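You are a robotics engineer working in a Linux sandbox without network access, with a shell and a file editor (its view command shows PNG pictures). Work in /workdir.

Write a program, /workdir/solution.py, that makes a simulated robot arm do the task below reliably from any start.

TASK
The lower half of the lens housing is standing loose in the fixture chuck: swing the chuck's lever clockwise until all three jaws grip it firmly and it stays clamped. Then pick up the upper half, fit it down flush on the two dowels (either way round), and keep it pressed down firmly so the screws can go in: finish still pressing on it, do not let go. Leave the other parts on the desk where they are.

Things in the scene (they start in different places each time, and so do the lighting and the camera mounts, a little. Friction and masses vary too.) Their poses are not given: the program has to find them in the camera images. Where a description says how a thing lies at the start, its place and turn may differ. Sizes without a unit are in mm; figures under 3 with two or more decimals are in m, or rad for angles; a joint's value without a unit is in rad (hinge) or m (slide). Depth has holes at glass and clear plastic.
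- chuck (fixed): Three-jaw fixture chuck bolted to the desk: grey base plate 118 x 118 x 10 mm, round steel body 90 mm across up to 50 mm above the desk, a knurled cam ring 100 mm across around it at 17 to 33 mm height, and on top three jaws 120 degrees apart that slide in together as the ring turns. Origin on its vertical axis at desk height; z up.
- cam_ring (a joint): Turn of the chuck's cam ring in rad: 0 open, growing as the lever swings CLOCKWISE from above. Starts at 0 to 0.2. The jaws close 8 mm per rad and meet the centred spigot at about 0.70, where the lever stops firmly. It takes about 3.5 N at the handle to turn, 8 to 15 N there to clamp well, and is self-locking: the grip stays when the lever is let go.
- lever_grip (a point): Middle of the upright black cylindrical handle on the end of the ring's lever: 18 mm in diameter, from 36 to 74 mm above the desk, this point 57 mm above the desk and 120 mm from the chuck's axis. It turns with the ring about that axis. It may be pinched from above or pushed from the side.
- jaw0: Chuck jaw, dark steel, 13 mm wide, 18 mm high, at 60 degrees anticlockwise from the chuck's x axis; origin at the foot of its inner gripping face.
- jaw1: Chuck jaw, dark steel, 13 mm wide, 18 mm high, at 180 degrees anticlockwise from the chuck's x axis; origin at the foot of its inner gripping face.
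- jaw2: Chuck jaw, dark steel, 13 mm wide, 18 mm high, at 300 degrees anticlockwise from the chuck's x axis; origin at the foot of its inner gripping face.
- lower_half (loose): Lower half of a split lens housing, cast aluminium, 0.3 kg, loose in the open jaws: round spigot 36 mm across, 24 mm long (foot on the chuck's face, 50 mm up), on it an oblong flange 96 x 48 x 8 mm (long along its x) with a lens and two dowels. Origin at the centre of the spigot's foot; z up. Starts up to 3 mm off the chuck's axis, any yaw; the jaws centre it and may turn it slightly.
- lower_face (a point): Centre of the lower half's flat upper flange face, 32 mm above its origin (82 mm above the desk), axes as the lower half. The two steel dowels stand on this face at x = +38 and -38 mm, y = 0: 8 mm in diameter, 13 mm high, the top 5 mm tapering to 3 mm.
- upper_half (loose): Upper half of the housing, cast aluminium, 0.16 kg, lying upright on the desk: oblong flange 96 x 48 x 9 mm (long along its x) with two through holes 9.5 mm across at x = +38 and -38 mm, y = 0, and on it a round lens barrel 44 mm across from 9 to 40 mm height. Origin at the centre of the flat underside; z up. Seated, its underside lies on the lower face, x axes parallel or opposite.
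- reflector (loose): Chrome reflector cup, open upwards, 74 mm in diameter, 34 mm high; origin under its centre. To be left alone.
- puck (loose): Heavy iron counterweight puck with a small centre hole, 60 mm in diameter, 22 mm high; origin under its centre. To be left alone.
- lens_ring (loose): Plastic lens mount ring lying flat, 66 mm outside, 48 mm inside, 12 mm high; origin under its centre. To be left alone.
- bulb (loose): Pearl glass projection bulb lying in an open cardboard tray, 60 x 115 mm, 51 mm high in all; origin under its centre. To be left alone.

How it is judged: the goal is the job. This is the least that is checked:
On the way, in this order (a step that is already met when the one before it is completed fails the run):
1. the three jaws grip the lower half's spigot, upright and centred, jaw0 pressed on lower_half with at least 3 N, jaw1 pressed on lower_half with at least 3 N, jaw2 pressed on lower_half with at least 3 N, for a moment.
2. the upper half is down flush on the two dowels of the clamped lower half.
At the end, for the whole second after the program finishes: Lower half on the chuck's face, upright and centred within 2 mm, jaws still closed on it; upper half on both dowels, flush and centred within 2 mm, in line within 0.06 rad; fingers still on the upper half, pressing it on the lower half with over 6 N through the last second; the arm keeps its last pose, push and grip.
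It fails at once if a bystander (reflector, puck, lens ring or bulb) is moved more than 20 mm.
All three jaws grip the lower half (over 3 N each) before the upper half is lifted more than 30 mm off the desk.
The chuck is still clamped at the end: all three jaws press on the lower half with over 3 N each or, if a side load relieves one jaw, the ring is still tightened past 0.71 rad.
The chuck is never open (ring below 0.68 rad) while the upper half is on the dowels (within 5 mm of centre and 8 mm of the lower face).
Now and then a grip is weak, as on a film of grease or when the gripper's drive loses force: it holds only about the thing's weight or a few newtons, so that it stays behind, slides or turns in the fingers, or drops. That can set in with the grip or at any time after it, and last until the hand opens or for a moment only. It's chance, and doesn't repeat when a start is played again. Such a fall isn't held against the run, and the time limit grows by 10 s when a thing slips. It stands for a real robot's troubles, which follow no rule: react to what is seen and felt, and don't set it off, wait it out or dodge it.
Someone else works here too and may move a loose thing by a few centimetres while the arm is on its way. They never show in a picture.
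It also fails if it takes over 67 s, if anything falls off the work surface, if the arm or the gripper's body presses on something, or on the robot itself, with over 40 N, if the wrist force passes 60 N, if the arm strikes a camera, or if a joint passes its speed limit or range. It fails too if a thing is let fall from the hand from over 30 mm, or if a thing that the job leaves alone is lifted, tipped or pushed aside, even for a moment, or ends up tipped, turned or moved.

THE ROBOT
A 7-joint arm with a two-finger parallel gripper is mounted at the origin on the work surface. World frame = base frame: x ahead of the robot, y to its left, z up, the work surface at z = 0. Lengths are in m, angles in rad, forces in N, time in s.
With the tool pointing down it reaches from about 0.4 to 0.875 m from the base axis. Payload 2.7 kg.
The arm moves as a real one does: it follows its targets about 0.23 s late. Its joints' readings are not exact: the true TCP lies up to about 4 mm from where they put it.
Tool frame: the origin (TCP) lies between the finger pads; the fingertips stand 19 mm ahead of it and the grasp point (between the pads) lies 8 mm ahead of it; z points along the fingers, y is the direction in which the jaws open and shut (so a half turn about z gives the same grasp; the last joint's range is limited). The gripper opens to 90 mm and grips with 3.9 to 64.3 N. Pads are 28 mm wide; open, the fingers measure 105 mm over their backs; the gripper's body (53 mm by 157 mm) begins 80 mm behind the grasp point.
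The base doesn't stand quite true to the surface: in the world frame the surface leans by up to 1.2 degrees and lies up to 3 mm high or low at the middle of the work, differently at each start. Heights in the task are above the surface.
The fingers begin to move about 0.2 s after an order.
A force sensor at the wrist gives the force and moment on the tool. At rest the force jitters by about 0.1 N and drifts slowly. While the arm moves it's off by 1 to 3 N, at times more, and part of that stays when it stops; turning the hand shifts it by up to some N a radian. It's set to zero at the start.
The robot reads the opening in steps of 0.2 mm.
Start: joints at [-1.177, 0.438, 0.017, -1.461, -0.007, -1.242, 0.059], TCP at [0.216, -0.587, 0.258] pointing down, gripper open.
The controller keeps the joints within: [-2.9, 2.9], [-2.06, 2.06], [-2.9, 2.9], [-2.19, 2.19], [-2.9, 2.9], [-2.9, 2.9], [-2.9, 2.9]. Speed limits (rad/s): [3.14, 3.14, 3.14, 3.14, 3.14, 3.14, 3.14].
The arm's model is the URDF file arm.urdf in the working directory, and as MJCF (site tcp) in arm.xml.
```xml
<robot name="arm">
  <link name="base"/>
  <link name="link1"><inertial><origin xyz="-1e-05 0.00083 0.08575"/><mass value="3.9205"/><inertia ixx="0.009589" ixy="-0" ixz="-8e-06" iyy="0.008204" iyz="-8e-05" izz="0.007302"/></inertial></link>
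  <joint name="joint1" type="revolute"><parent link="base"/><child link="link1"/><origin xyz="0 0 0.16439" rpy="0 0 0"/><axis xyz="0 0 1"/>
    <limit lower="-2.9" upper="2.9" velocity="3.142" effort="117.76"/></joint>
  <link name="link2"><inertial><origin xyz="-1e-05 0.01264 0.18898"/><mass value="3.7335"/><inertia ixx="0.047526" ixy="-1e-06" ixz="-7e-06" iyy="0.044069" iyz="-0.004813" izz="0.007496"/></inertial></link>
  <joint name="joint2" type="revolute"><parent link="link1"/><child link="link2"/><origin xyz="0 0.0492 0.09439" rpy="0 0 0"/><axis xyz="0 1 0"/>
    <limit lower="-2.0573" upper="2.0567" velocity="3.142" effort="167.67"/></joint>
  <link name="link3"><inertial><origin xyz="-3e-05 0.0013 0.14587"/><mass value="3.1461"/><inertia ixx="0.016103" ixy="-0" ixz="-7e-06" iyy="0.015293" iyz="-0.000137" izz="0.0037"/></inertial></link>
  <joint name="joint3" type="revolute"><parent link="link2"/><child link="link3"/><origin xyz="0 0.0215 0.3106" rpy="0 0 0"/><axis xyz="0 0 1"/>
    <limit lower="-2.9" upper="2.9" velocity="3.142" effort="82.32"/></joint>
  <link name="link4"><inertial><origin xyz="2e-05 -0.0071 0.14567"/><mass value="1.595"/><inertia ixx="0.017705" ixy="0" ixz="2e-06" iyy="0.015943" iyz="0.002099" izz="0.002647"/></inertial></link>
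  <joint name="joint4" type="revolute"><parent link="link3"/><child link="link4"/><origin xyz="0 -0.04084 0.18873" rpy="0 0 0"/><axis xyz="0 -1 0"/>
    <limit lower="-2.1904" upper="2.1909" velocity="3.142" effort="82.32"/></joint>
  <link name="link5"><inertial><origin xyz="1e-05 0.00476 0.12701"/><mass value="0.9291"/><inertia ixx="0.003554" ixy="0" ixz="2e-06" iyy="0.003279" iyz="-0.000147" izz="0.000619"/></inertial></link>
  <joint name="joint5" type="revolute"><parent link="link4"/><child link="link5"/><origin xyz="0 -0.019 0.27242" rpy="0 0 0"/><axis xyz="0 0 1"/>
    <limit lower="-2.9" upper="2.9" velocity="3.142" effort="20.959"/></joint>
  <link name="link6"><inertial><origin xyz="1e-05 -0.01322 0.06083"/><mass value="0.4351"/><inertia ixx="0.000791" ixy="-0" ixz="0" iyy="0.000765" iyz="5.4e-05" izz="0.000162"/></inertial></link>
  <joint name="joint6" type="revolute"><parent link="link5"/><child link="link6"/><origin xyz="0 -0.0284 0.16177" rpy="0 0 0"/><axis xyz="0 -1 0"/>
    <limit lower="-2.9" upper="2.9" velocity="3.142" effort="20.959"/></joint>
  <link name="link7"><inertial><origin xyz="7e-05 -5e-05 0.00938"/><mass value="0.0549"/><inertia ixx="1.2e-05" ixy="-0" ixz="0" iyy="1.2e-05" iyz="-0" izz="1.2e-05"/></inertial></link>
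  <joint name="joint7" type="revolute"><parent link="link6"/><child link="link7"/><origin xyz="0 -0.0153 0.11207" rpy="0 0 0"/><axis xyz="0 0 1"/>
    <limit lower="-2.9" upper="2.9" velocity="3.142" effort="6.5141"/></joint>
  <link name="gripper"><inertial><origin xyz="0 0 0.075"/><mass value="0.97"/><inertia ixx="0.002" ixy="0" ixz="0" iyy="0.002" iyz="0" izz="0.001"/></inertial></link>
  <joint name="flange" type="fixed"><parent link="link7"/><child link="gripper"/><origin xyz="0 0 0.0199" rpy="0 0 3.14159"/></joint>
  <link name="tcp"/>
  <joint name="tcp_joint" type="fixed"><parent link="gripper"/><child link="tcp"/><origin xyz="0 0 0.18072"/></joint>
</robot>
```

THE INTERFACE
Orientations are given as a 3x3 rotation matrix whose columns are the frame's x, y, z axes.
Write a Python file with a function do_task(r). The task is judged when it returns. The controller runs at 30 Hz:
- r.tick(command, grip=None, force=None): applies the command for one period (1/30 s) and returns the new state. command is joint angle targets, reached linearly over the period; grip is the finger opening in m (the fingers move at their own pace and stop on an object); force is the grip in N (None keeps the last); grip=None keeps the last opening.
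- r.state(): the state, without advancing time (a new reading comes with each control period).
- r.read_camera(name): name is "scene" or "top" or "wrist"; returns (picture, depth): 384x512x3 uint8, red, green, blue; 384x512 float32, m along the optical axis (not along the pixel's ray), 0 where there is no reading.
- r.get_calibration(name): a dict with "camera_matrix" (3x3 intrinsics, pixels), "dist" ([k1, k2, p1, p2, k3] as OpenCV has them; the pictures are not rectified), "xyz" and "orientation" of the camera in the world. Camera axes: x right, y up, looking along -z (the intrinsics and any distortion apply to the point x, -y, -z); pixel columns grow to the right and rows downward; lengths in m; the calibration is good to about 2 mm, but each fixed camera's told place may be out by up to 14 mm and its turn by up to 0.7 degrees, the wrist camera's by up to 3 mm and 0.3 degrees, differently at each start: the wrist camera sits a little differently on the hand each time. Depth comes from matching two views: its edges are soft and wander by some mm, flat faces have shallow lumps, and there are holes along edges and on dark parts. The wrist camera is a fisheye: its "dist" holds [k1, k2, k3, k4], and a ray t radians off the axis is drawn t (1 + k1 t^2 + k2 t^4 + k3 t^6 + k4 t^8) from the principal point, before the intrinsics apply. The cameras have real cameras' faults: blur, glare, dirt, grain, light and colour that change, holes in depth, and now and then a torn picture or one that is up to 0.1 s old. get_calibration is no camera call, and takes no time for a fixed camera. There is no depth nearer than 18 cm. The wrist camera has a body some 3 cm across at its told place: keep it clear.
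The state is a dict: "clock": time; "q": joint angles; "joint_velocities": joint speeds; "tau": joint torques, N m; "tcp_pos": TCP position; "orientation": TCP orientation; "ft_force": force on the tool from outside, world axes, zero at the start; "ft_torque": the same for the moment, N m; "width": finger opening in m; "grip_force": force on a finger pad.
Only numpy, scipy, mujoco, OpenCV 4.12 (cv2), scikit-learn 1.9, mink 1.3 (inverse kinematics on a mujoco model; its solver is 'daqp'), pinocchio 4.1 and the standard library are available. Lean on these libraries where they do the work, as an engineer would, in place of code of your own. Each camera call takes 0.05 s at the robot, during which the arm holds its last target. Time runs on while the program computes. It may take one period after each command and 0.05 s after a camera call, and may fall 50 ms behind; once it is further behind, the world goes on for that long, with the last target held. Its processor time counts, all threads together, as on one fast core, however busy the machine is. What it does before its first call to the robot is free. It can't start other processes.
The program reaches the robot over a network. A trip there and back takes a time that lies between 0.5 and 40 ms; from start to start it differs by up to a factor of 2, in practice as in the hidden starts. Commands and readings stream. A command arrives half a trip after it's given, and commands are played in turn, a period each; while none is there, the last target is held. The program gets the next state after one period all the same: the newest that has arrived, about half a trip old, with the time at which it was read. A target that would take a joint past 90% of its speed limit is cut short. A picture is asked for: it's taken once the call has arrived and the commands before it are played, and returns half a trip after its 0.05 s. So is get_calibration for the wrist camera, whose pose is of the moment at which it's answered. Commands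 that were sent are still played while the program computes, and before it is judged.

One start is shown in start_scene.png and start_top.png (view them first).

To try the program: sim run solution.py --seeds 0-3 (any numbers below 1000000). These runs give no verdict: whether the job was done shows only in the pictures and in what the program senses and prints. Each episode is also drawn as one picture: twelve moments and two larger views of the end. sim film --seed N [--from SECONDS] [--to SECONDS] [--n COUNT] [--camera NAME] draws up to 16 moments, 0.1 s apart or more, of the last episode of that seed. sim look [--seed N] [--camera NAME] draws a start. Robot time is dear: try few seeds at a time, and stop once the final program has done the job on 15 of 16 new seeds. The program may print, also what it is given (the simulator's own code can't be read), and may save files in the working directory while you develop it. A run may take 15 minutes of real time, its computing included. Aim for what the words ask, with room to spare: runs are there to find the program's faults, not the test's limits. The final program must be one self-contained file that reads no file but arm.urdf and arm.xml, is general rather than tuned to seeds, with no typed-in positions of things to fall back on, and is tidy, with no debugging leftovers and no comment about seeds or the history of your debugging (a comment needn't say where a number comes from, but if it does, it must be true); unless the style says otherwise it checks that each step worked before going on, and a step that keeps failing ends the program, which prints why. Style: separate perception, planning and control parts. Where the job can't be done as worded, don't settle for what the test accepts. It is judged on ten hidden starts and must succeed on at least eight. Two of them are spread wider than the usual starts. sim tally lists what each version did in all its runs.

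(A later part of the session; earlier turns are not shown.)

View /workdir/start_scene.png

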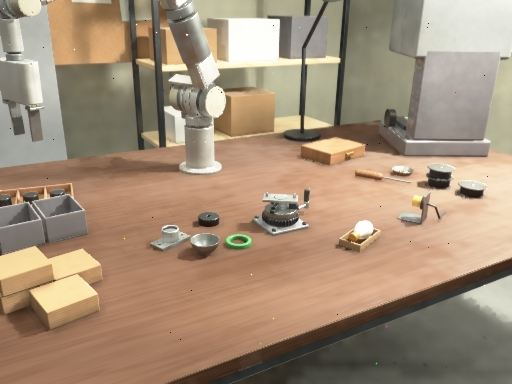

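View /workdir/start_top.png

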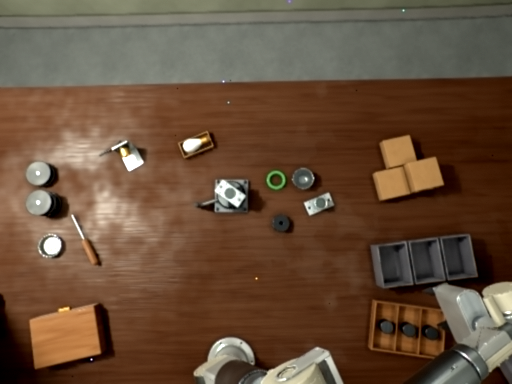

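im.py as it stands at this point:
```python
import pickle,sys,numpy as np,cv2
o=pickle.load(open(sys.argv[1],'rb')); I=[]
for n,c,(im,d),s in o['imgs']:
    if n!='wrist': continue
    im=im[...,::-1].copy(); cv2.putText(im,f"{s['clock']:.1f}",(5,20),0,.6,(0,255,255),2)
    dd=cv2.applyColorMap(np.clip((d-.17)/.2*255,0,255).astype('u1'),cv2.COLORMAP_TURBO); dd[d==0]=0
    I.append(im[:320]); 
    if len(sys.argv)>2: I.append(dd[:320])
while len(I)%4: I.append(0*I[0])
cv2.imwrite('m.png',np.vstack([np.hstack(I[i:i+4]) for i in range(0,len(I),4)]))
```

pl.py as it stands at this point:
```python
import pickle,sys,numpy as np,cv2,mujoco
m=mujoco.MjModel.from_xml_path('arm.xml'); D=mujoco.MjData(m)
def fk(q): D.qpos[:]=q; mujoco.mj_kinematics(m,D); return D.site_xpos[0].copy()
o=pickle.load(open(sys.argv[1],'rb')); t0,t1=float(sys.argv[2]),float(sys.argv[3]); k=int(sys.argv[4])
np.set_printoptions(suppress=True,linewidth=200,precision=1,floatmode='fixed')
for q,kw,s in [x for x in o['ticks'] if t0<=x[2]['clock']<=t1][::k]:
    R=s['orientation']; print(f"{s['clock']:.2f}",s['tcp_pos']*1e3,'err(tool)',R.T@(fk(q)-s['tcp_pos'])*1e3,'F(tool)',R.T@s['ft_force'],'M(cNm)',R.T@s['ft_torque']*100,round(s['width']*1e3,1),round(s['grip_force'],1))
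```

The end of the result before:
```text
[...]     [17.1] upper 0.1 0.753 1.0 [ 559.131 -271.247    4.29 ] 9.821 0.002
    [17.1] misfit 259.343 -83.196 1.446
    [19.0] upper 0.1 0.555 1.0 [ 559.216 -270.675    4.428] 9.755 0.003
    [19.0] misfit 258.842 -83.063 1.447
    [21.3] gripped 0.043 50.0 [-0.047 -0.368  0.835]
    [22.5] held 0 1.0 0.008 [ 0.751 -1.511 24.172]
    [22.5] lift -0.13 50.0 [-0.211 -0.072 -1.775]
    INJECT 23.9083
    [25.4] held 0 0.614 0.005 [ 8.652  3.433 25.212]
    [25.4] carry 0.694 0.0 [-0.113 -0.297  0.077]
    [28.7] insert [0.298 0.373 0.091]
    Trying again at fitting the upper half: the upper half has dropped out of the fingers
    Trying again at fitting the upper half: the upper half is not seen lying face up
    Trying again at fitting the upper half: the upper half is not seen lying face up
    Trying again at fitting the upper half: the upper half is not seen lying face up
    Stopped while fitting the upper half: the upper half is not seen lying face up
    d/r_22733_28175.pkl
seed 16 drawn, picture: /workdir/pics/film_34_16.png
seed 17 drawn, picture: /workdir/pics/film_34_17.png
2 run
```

```bash
cd /workdir; python im.py d/r_22733_28175.pkl; cp m.png m0.png; sim film --seed 16 --from 23.8 --to 25.9 --n 12 --camera wrist; sim film --seed 14 --from 23.5 --to 25.1 --n 12 --camera wrist; python - <<'E'
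import pickle,cv2,numpy as np
o=pickle.load(open('d/r_22631_26663.pkl','rb'))
I=[cv2.resize(o['imgs'][k][2][0][140:320,180:400,::-1],None,fx=4,fy=4,interpolation=cv2.INTER_CUBIC) for k in (-2,-1)]
cv2.imwrite('m1.png',np.hstack(I))
E
ls -t pics | head -3
```

View /workdir/m0.png

View /workdir/m1.png

```text
picture: /workdir/pics/part_0_16.png
picture: /workdir/pics/part_1_14.png
part_1_14.png
part_0_16.png
film_34_17.png
```

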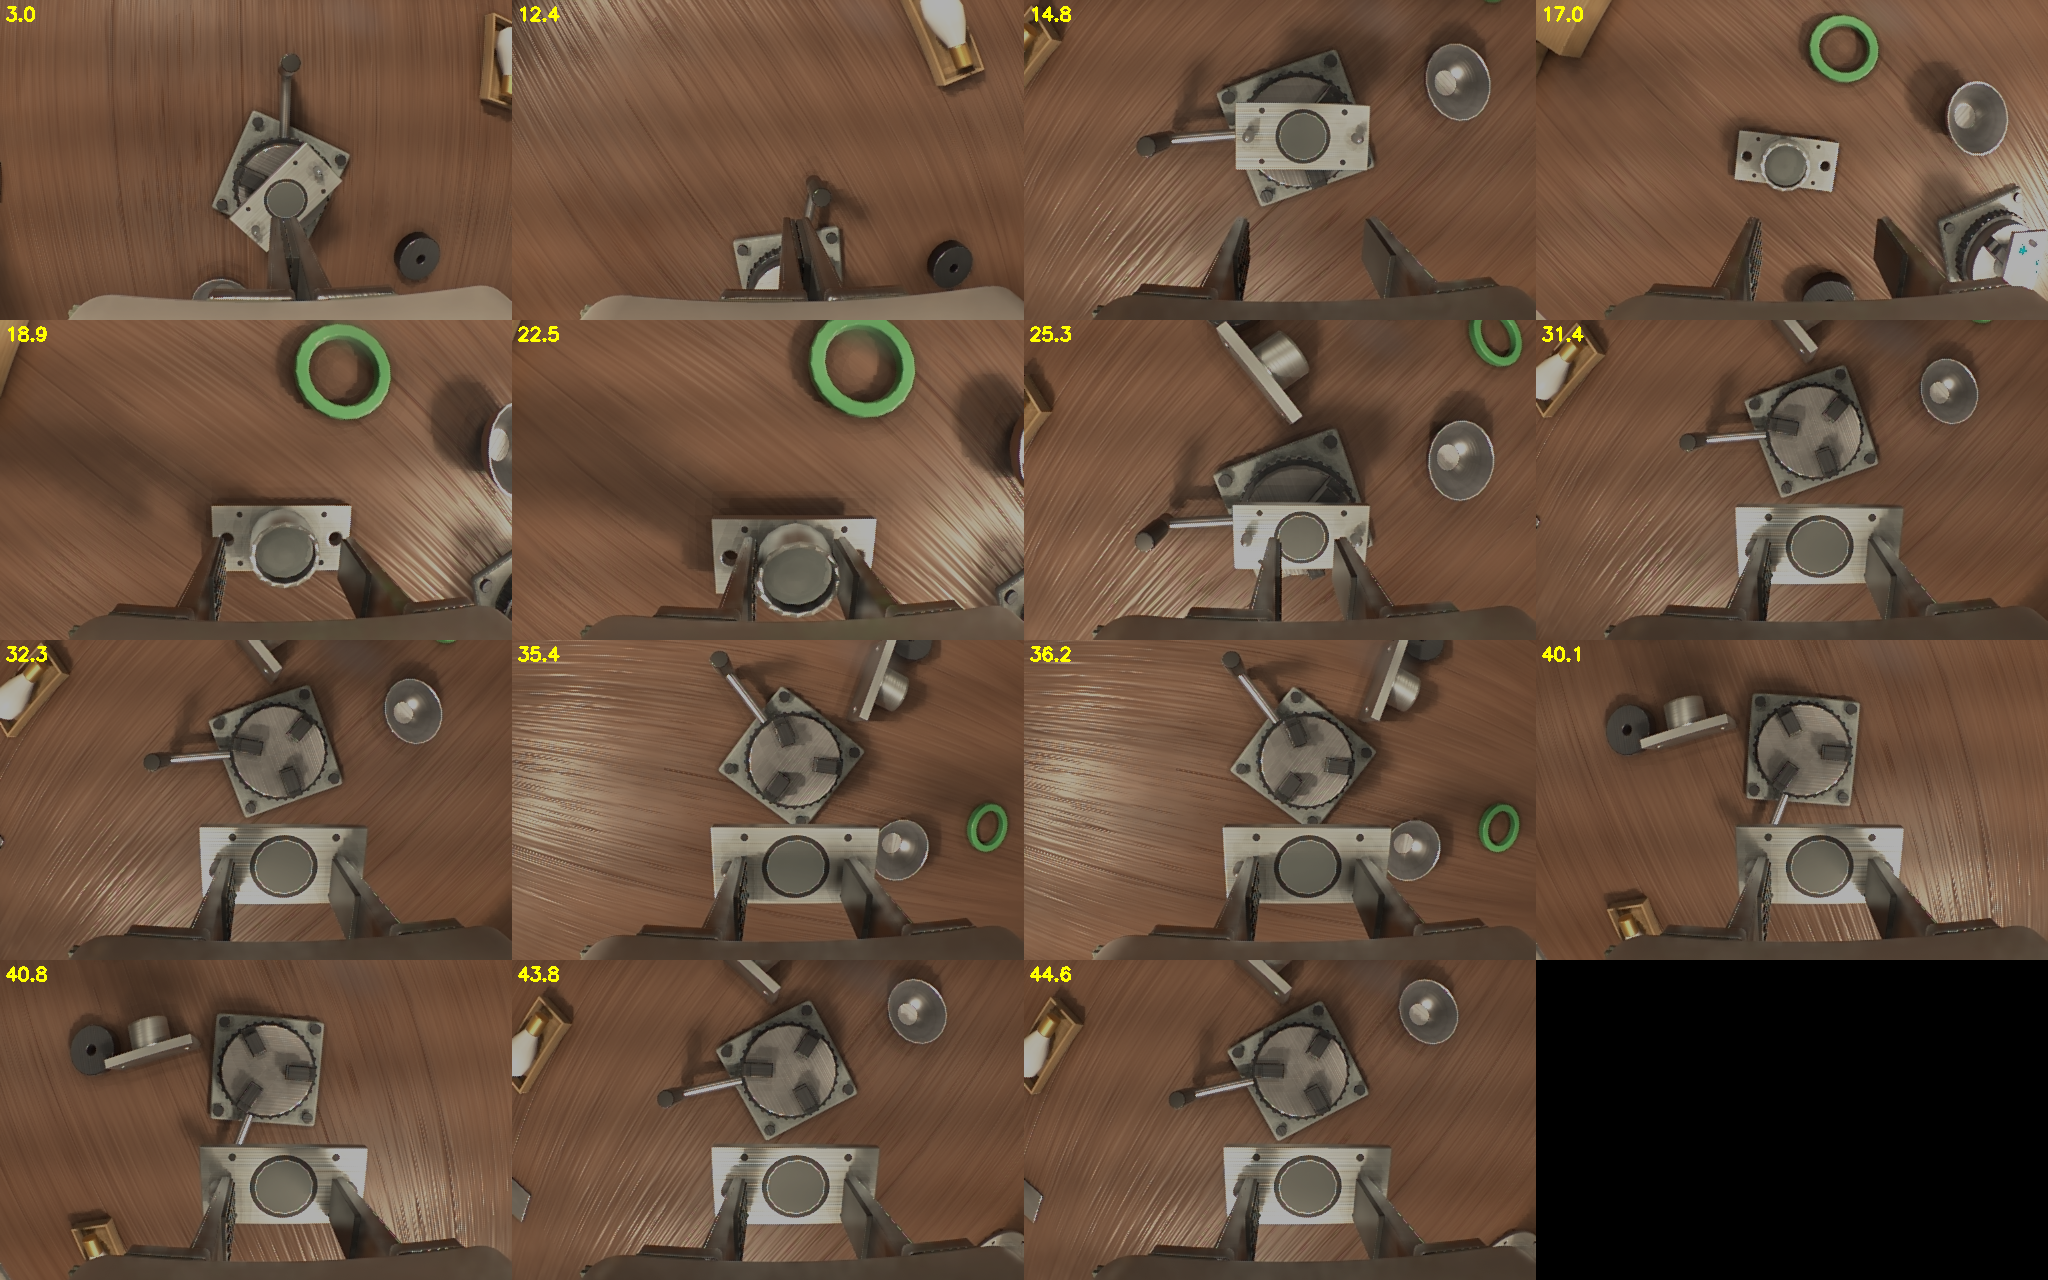

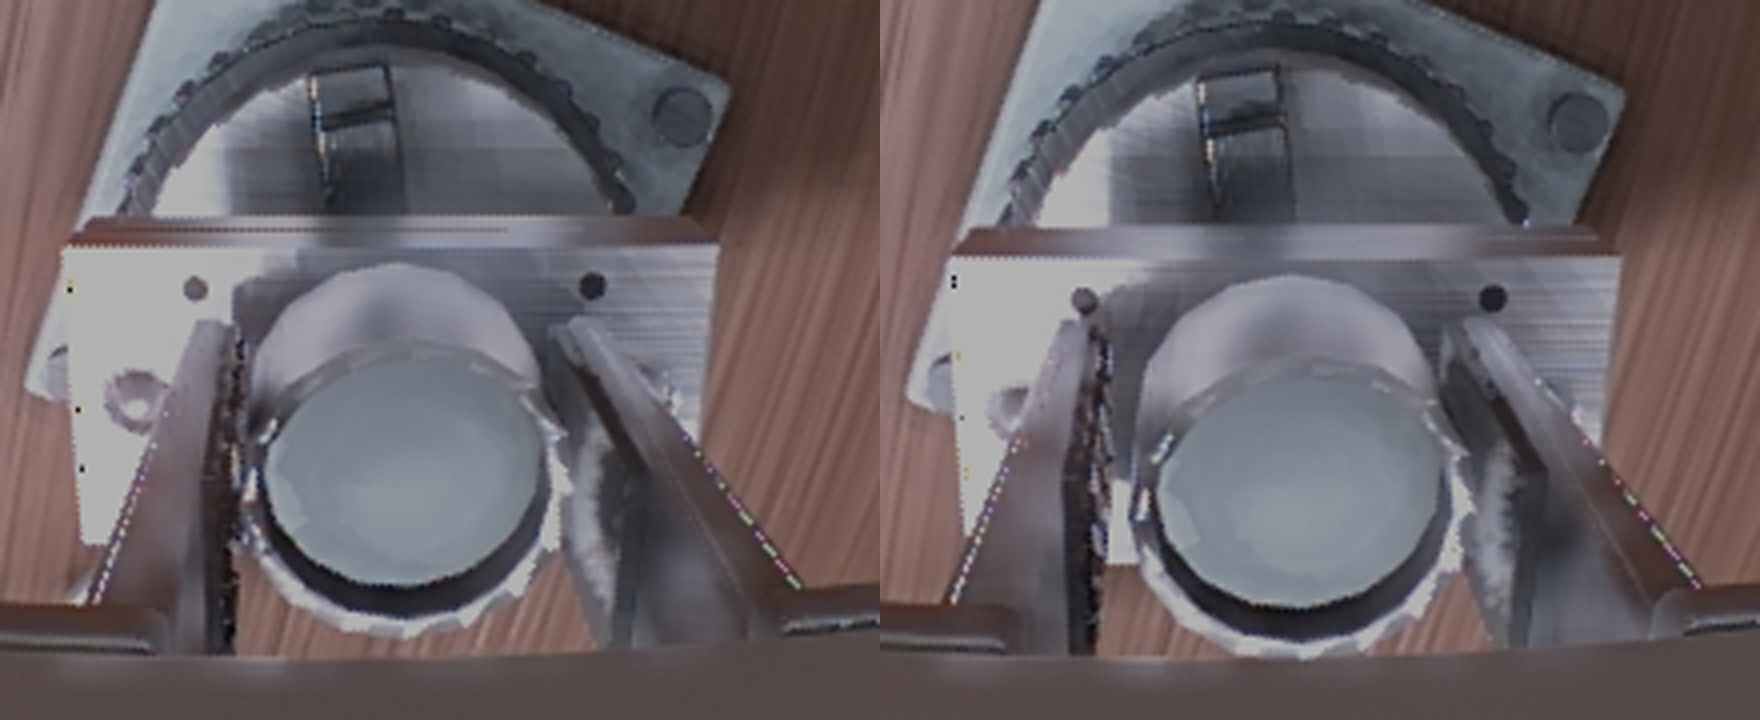

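View /workdir/pics/part_0_16.png

View /workdir/pics/part_1_14.png

```bash
cd /workdir; python pl.py d/r_22631_26663.pkl 38.6 43 4; python pl.py d/r_22733_28175.pkl 23.8 26 2; python - <<'E'
import pickle,glob
for f in sorted(glob.glob('d/r_*')):
    T=pickle.load(open(f,'rb'))['ticks']; print(f,round(T[-1][2]['width']*1e3,1),round(T[-1][2]['grip_force'],1),[(round(s['clock'],1),k) for q,k,s in T if k][-2:])
E
```

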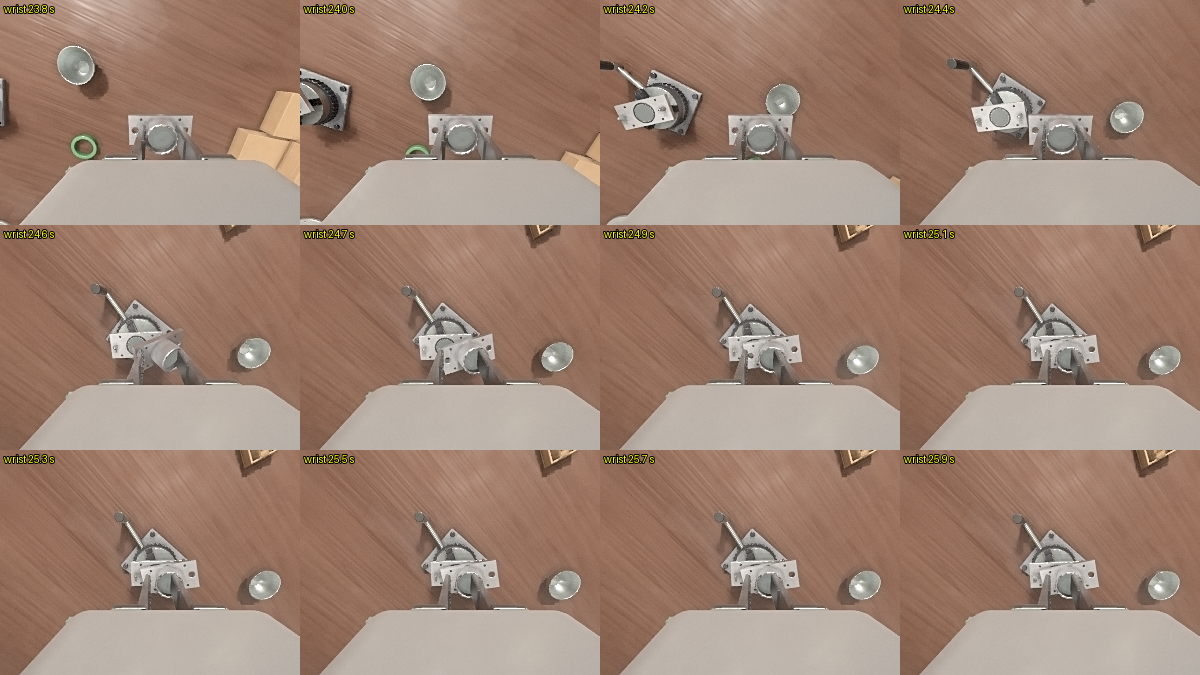

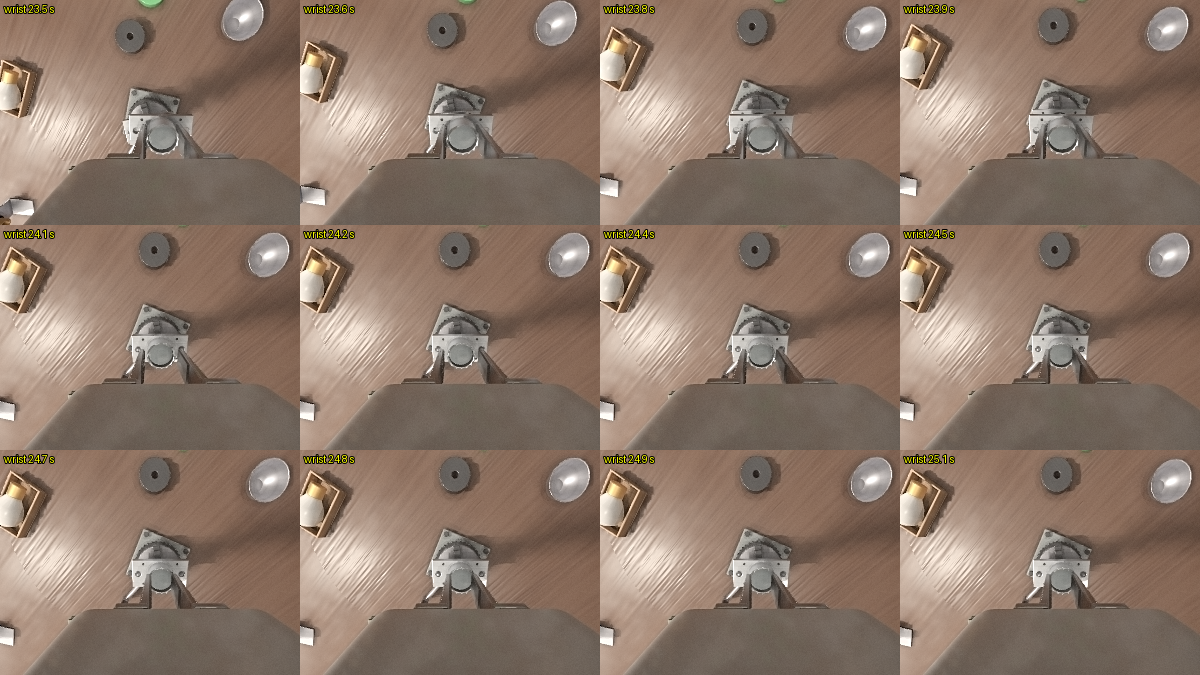

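```text
38.62 [589.9  20.5 112.5] err(tool) [0.2 0.7 2.7] F(tool) [ -0.4   3.3 -13.8] M(cNm) [-91.8  -1.4   1.4] 43.2 50.0
38.90 [590.0  20.5 111.8] err(tool) [0.2 0.8 1.9] F(tool) [-0.0  1.5 -7.4] M(cNm) [-38.9   1.0  -0.8] 43.9 4.0
39.03 [590.0  20.5 111.4] err(tool) [0.2 0.8 1.5] F(tool) [ 0.5 -0.4 -1.2] M(cNm) [-3.4  6.1  0.3] 43.9 4.0
39.17 [589.6  20.5 110.1] err(tool) [0.2 0.4 0.4] F(tool) [-0.1 -0.2 -0.8] M(cNm) [4.4 2.4 0.1] 43.9 4.0
39.30 [589.4  20.5 109.7] err(tool) [0.3 0.2 0.9] F(tool) [ 0.0 -0.7 -0.8] M(cNm) [ 5.8  1.9 -0.6] 43.9 4.0
39.43 [589.2  20.9 109.2] err(tool) [0.7 0.1 1.2] F(tool) [ 0.3  0.1 -0.5] M(cNm) [-2.3  4.4 -0.6] 43.9 4.0
39.57 [589.2  21.0 108.4] err(tool) [0.7 0.1 1.3] F(tool) [ 0.1  0.2 -0.6] M(cNm) [-5.2  2.9  0.0] 43.9 4.0
39.70 [589.2  21.0 107.7] err(tool) [0.7 0.1 1.4] F(tool) [-0.2  0.4 -0.8] M(cNm) [-5.0  1.3 -1.0] 43.9 4.0
39.83 [589.2  20.9 106.8] err(tool) [0.7 0.1 1.5] F(tool) [ 0.0  0.2 -0.5] M(cNm) [-7.9  3.0 -1.4] 43.9 4.0
39.97 [589.2  20.9 106.5] err(tool) [0.7 0.1 1.9] F(tool) [-0.1  0.9 -6.1] M(cNm) [-32.8  -1.9  -0.3] 43.9 5.0
40.10 [589.6  21.0 106.5] err(tool) [0.6 0.5 2.3] F(tool) [ -0.5   1.5 -10.0] M(cNm) [-52.8  -7.2   0.9] 44.5 5.7
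40.23 [590.3  21.0 106.5] err(tool) [0.5 1.2 2.6] F(tool) [ -0.6   0.4 -12.8] M(cNm) [-45.3 -11.2   1.1] 46.0 6.4
40.37 [590.6  21.0 106.5] err(tool) [0.4 1.5 2.8] F(tool) [ -0.2   0.5 -14.5] M(cNm) [-50.7 -12.7   1.6] 46.7 7.3
40.50 [590.7  21.0 106.5] err(tool) [0.4 1.6 2.8] F(tool) [ -0.3   0.5 -15.4] M(cNm) [-52.1 -15.0   2.3] 47.1 7.9
40.63 [590.8  21.0 106.5] err(tool) [0.4 1.7 2.8] F(tool) [ -0.5   0.7 -15.7] M(cNm) [-53.6 -15.1   1.6] 47.3 8.1
40.77 [590.8  21.0 106.5] err(tool) [0.4 1.7 2.8] F(tool) [ -0.7   0.5 -16.1] M(cNm) [-54.7 -15.2   3.4] 47.3 8.1
40.90 [590.9  21.0 106.5] err(tool) [0.4 1.8 2.8] F(tool) [ -0.5   0.6 -16.1] M(cNm) [-55.5 -15.8   1.8] 47.4 8.1
41.03 [590.9  21.0 106.5] err(tool) [0.4 1.8 2.8] F(tool) [ -0.4   0.3 -15.9] M(cNm) [-54.5 -16.9   0.9] 47.4 8.2
41.17 [590.9  21.0 106.5] err(tool) [0.4 1.8 2.8] F(tool) [ -0.5   0.4 -15.9] M(cNm) [-53.5 -16.2   1.5] 47.4 8.2
41.30 [590.9  21.0 106.5] err(tool) [0.4 1.8 2.8] F(tool) [ -0.4   0.4 -16.0] M(cNm) [-54.7 -15.6   1.3] 47.4 8.2
41.43 [590.9  21.0 106.5] err(tool) [0.4 1.8 2.8] F(tool) [ -0.5   0.7 -16.0] M(cNm) [-55.0 -14.5   1.3] 47.4 8.2
41.71 [590.9  21.0 106.5] err(tool) [0.4 1.8 2.8] F(tool) [ -0.7   0.5 -16.3] M(cNm) [-54.6 -16.6   1.5] 47.4 8.2
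41.84 [590.9  21.1 106.5] err(tool) [0.4 1.8 2.8] F(tool) [ -0.5   0.5 -16.0] M(cNm) [-54.4 -17.8   1.8] 47.4 8.2
41.98 [590.9  21.0 106.5] err(tool) [0.4 1.8 2.8] F(tool) [ -0.6   0.3 -16.1] M(cNm) [-53.0 -17.5   1.4] 47.4 8.2
42.11 [590.9  21.0 106.5] err(tool) [0.4 1.8 2.8] F(tool) [ -0.6   0.6 -16.0] M(cNm) [-53.9 -16.7   1.9] 47.4 8.2
23.81 [ 553.2 -236.0  142.5] err(tool) [-53.7  76.2   2.3] F(tool) [ 1.4 -0.6  0.7] M(cNm) [9.4 8.2 2.1] 43.2 50.0
23.88 [ 549.0 -216.9  142.8] err(tool) [-64.4  78.3   2.5] F(tool) [ 0.2 -0.8  1.0] M(cNm) [9.4 6.5 1.5] 43.2 50.0
23.94 [ 543.4 -194.8  143.2] err(tool) [-73.7  74.6   2.7] F(tool) [ 0.1 -0.6  2.8] M(cNm) [5.6 4.4 0.5] 43.2 50.0
24.01 [ 536.1 -170.9  143.7] err(tool) [-79.8  65.5   2.9] F(tool) [-0.6 -0.7  1.4] M(cNm) [2.9 1.9 0.2] 43.9 4.0
24.07 [ 527.3 -146.4  144.2] err(tool) [-81.5  52.5   3.1] F(tool) [-0.6 -1.4  2.6] M(cNm) [ 2.7 -1.3  1.4] 43.9 4.0
24.14 [ 517.3 -122.7  144.6] err(tool) [-77.7  38.0   3.2] F(tool) [ 0.3 -1.4  2.3] M(cNm) [-0.7 -3.5 -0.2] 43.9 4.0
24.21 [ 506.9 -101.0  145.2] err(tool) [-68.9  24.5   3.3] F(tool) [ 2.2 -0.2  1.2] M(cNm) [ 1.3 -4.4  0.4] 47.1 0.0
24.27 [496.8 -82.3 145.7] err(tool) [-56.6  13.6   3.5] F(tool) [1.1 0.7 1.2] M(cNm) [ 1.1 -5.1 -1.0] 49.3 0.0
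24.34 [487.4 -67.0 146.0] err(tool) [-42.4   6.2   3.6] F(tool) [-0.8 -0.4  1.6] M(cNm) [-1.6 -6.6 -1.4] 49.8 0.0
24.41 [479.6 -55.3 146.1] err(tool) [-29.1   2.2   3.5] F(tool) [ 0.3  1.1 -0.3] M(cNm) [-2.0 -6.4 -1.9] 49.9 0.0
24.48 [473.8 -46.9 146.2] err(tool) [-19.0   0.6   3.5] F(tool) [0.0 0.4 1.0] M(cNm) [ 1.1 -5.1 -0.1] 49.1 0.0
24.54 [469.8 -41.6 146.2] err(tool) [-12.4   0.2   3.4] F(tool) [-0.9  0.8 -0.1] M(cNm) [-0.4 -4.3 -0.5] 43.4 0.0
24.61 [467.5 -38.3 146.2] err(tool) [-8.4  0.2  3.4] F(tool) [-0.3  0.5 -1.0] M(cNm) [ 0.6 -3.6  0.9] 36.0 0.0
24.68 [466.1 -36.5 145.8] err(tool) [-6.1  0.3  3.0] F(tool) [-0.0  0.1 -0.2] M(cNm) [-0.3  1.2 -0.4] 31.5 0.0
24.74 [464.7 -35.3 145.0] err(tool) [-4.3  0.1  2.2] F(tool) [-0.4 -0.4 -0.4] M(cNm) [-0.4  0.2  1.5] 30.4 0.0
24.81 [463.5 -34.5 144.3] err(tool) [-2.9 -0.3  1.4] F(tool) [ 0.3 -0.0 -0.4] M(cNm) [-1.7 -1.5 -0.0] 30.1 0.0
24.88 [462.8 -33.9 143.7] err(tool) [-2.0 -0.5  0.9] F(tool) [ 0.0  0.2 -0.2] M(cNm) [-0.9 -1.5 -0.5] 30.1 0.0
24.94 [462.3 -33.6 143.4] err(tool) [-1.4 -0.5  0.5] F(tool) [ 0.1  0.2 -0.2] M(cNm) [-0.7  1.3  1.4] 30.1 0.0
25.01 [462.0 -33.3 143.2] err(tool) [-1.1 -0.5  0.3] F(tool) [0.1 0.0 0.1] M(cNm) [-1.0  1.6 -0.5] 30.1 0.0
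25.07 [461.9 -33.1 143.1] err(tool) [-0.8 -0.5  0.2] F(tool) [-0.2 -0.1 -0.3] M(cNm) [-2.1  0.5  1.5] 30.1 0.0
25.14 [461.8 -32.9 143.0] err(tool) [-0.6 -0.5  0.1] F(tool) [-0.2 -0.1 -0.1] M(cNm) [ 0.2  1.2 -1.0] 30.1 0.0
25.21 [461.7 -32.8 143.0] err(tool) [-0.5 -0.5  0.1] F(tool) [ 0.1  0.1 -0.1] M(cNm) [-1.4  1.5 -0.2] 30.1 0.0
25.42 [461.6 -32.7 142.9] err(tool) [-0.3 -0.4  0.1] F(tool) [-0.2  0.3 -0.2] M(cNm) [-0.4  1.4 -0.6] 30.1 0.0
25.48 [461.6 -32.7 142.9] err(tool) [-0.3 -0.4  0.1] F(tool) [ 0.1 -0.2 -0.2] M(cNm) [ 0.1  1.4 -0.7] 30.1 0.0
25.55 [461.6 -32.7 142.9] err(tool) [-0.9 -0.8  1.0] F(tool) [-0.1 -0.1 -0.2] M(cNm) [-0.7  3.5 -0.1] 30.1 0.0
25.62 [461.6 -32.7 142.9] err(tool) [-3.5 -2.4  4.9] F(tool) [ 0.1 -0.0 -0.5] M(cNm) [-3.4  0.3 -0.3] 30.1 0.0
25.68 [461.7 -32.5 142.8] err(tool) [-6.6 -4.1  9.6] F(tool) [-0.0 -0.1 -0.5] M(cNm) [-1.5  2.2  0.1] 30.1 0.0
25.75 [461.8 -31.6 142.2] err(tool) [-7.7 -4.3 11.5] F(tool) [-0.1  0.3 -0.5] M(cNm) [-1.7  2.7 -0.4] 30.1 0.0
25.82 [461.7 -29.8 141.0] err(tool) [-6.5 -3.2 10.7] F(tool) [-0.3  0.1  0.1] M(cNm) [-1.0  1.6 -1.0] 30.1 0.0
25.88 [461.2 -27.7 139.3] err(tool) [-4.7 -2.0  9.7] F(tool) [-0.5  0.7 -0.1] M(cNm) [-0.6 -0.9  0.8] 30.1 0.0
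25.95 [460.6 -26.0 137.0] err(tool) [-3.0 -1.3  8.0] F(tool) [-0.1  0.1 -0.0] M(cNm) [-1.1 -0.7 -1.3] 30.1 0.0
d/r_21733_7004.pkl 43.6 34.4 [(33.7, {'grip': 0.03, 'force': 4}), (36.3, {'grip': 0.03, 'force': 30})]
d/r_21733_7006.pkl 43.6 34.5 [(34.1, {'grip': 0.03, 'force': 4}), (37.3, {'grip': 0.03, 'force': 30})]
d/r_22086_9648.pkl 66.0 0.0 [(20.7, {'grip': 0.066, 'force': 50.0}), (22.4, {'grip': 0.066, 'force': 50.0})]
d/r_22092_9650.pkl 43.6 26.5 [(27.6, {'grip': 0.03, 'force': 4.0}), (29.5, {'grip': 0.03, 'force': 25.0})]
d/r_22092_9655.pkl 43.6 28.5 [(28.0, {'grip': 0.03, 'force': 4.0}), (30.5, {'grip': 0.03, 'force': 25.0})]
d/r_22097_9653.pkl 43.6 25.5 [(29.6, {'grip': 0.03, 'force': 4.0}), (32.3, {'grip': 0.03, 'force': 25.0})]
d/r_22256_15376.pkl 43.6 30.9 [(27.8, {'grip': 0.03, 'force': 4.0}), (30.4, {'grip': 0.03, 'force': 25.0})]
d/r_22259_15380.pkl 43.6 27.8 [(29.8, {'grip': 0.03, 'force': 4.0}), (32.1, {'grip': 0.03, 'force': 25.0})]
d/r_22261_15381.pkl 43.6 26.9 [(28.7, {'grip': 0.03, 'force': 4.0}), (31.6, {'grip': 0.03, 'force': 25.0})]
d/r_22261_15382.pkl 46.3 8.0 [(28.0, {'grip': 0.03, 'force': 4.0}), (30.0, {'grip': 0.03, 'force': 25.0})]
d/r_22308_17992.pkl 44.5 9.0 [(28.3, {'grip': 0.03, 'force': 4.0}), (29.5, {'grip': 0.03, 'force': 25.0})]
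d/r_22310_18074.pkl 43.6 28.9 [(28.8, {'grip': 0.03, 'force': 4.0}), (31.6, {'grip': 0.03, 'force': 25.0})]
d/r_22312_18077.pkl 43.6 28.6 [(29.2, {'grip': 0.03, 'force': 4.0}), (31.7, {'grip': 0.03, 'force': 25.0})]
d/r_22315_17888.pkl 43.6 26.2 [(28.2, {'grip': 0.03, 'force': 4.0}), (29.9, {'grip': 0.03, 'force': 25.0})]
d/r_22631_26663.pkl 47.4 8.1 [(38.8, {'grip': 0.03, 'force': 4.0}), (40.7, {'grip': 0.03, 'force': 25.0})]
d/r_22733_28175.pkl 55.2 50.8 [(36.9, {'grip': 0.066, 'force': 50.0}), (41.6, {'grip': 0.066, 'force': 50.0})]
```

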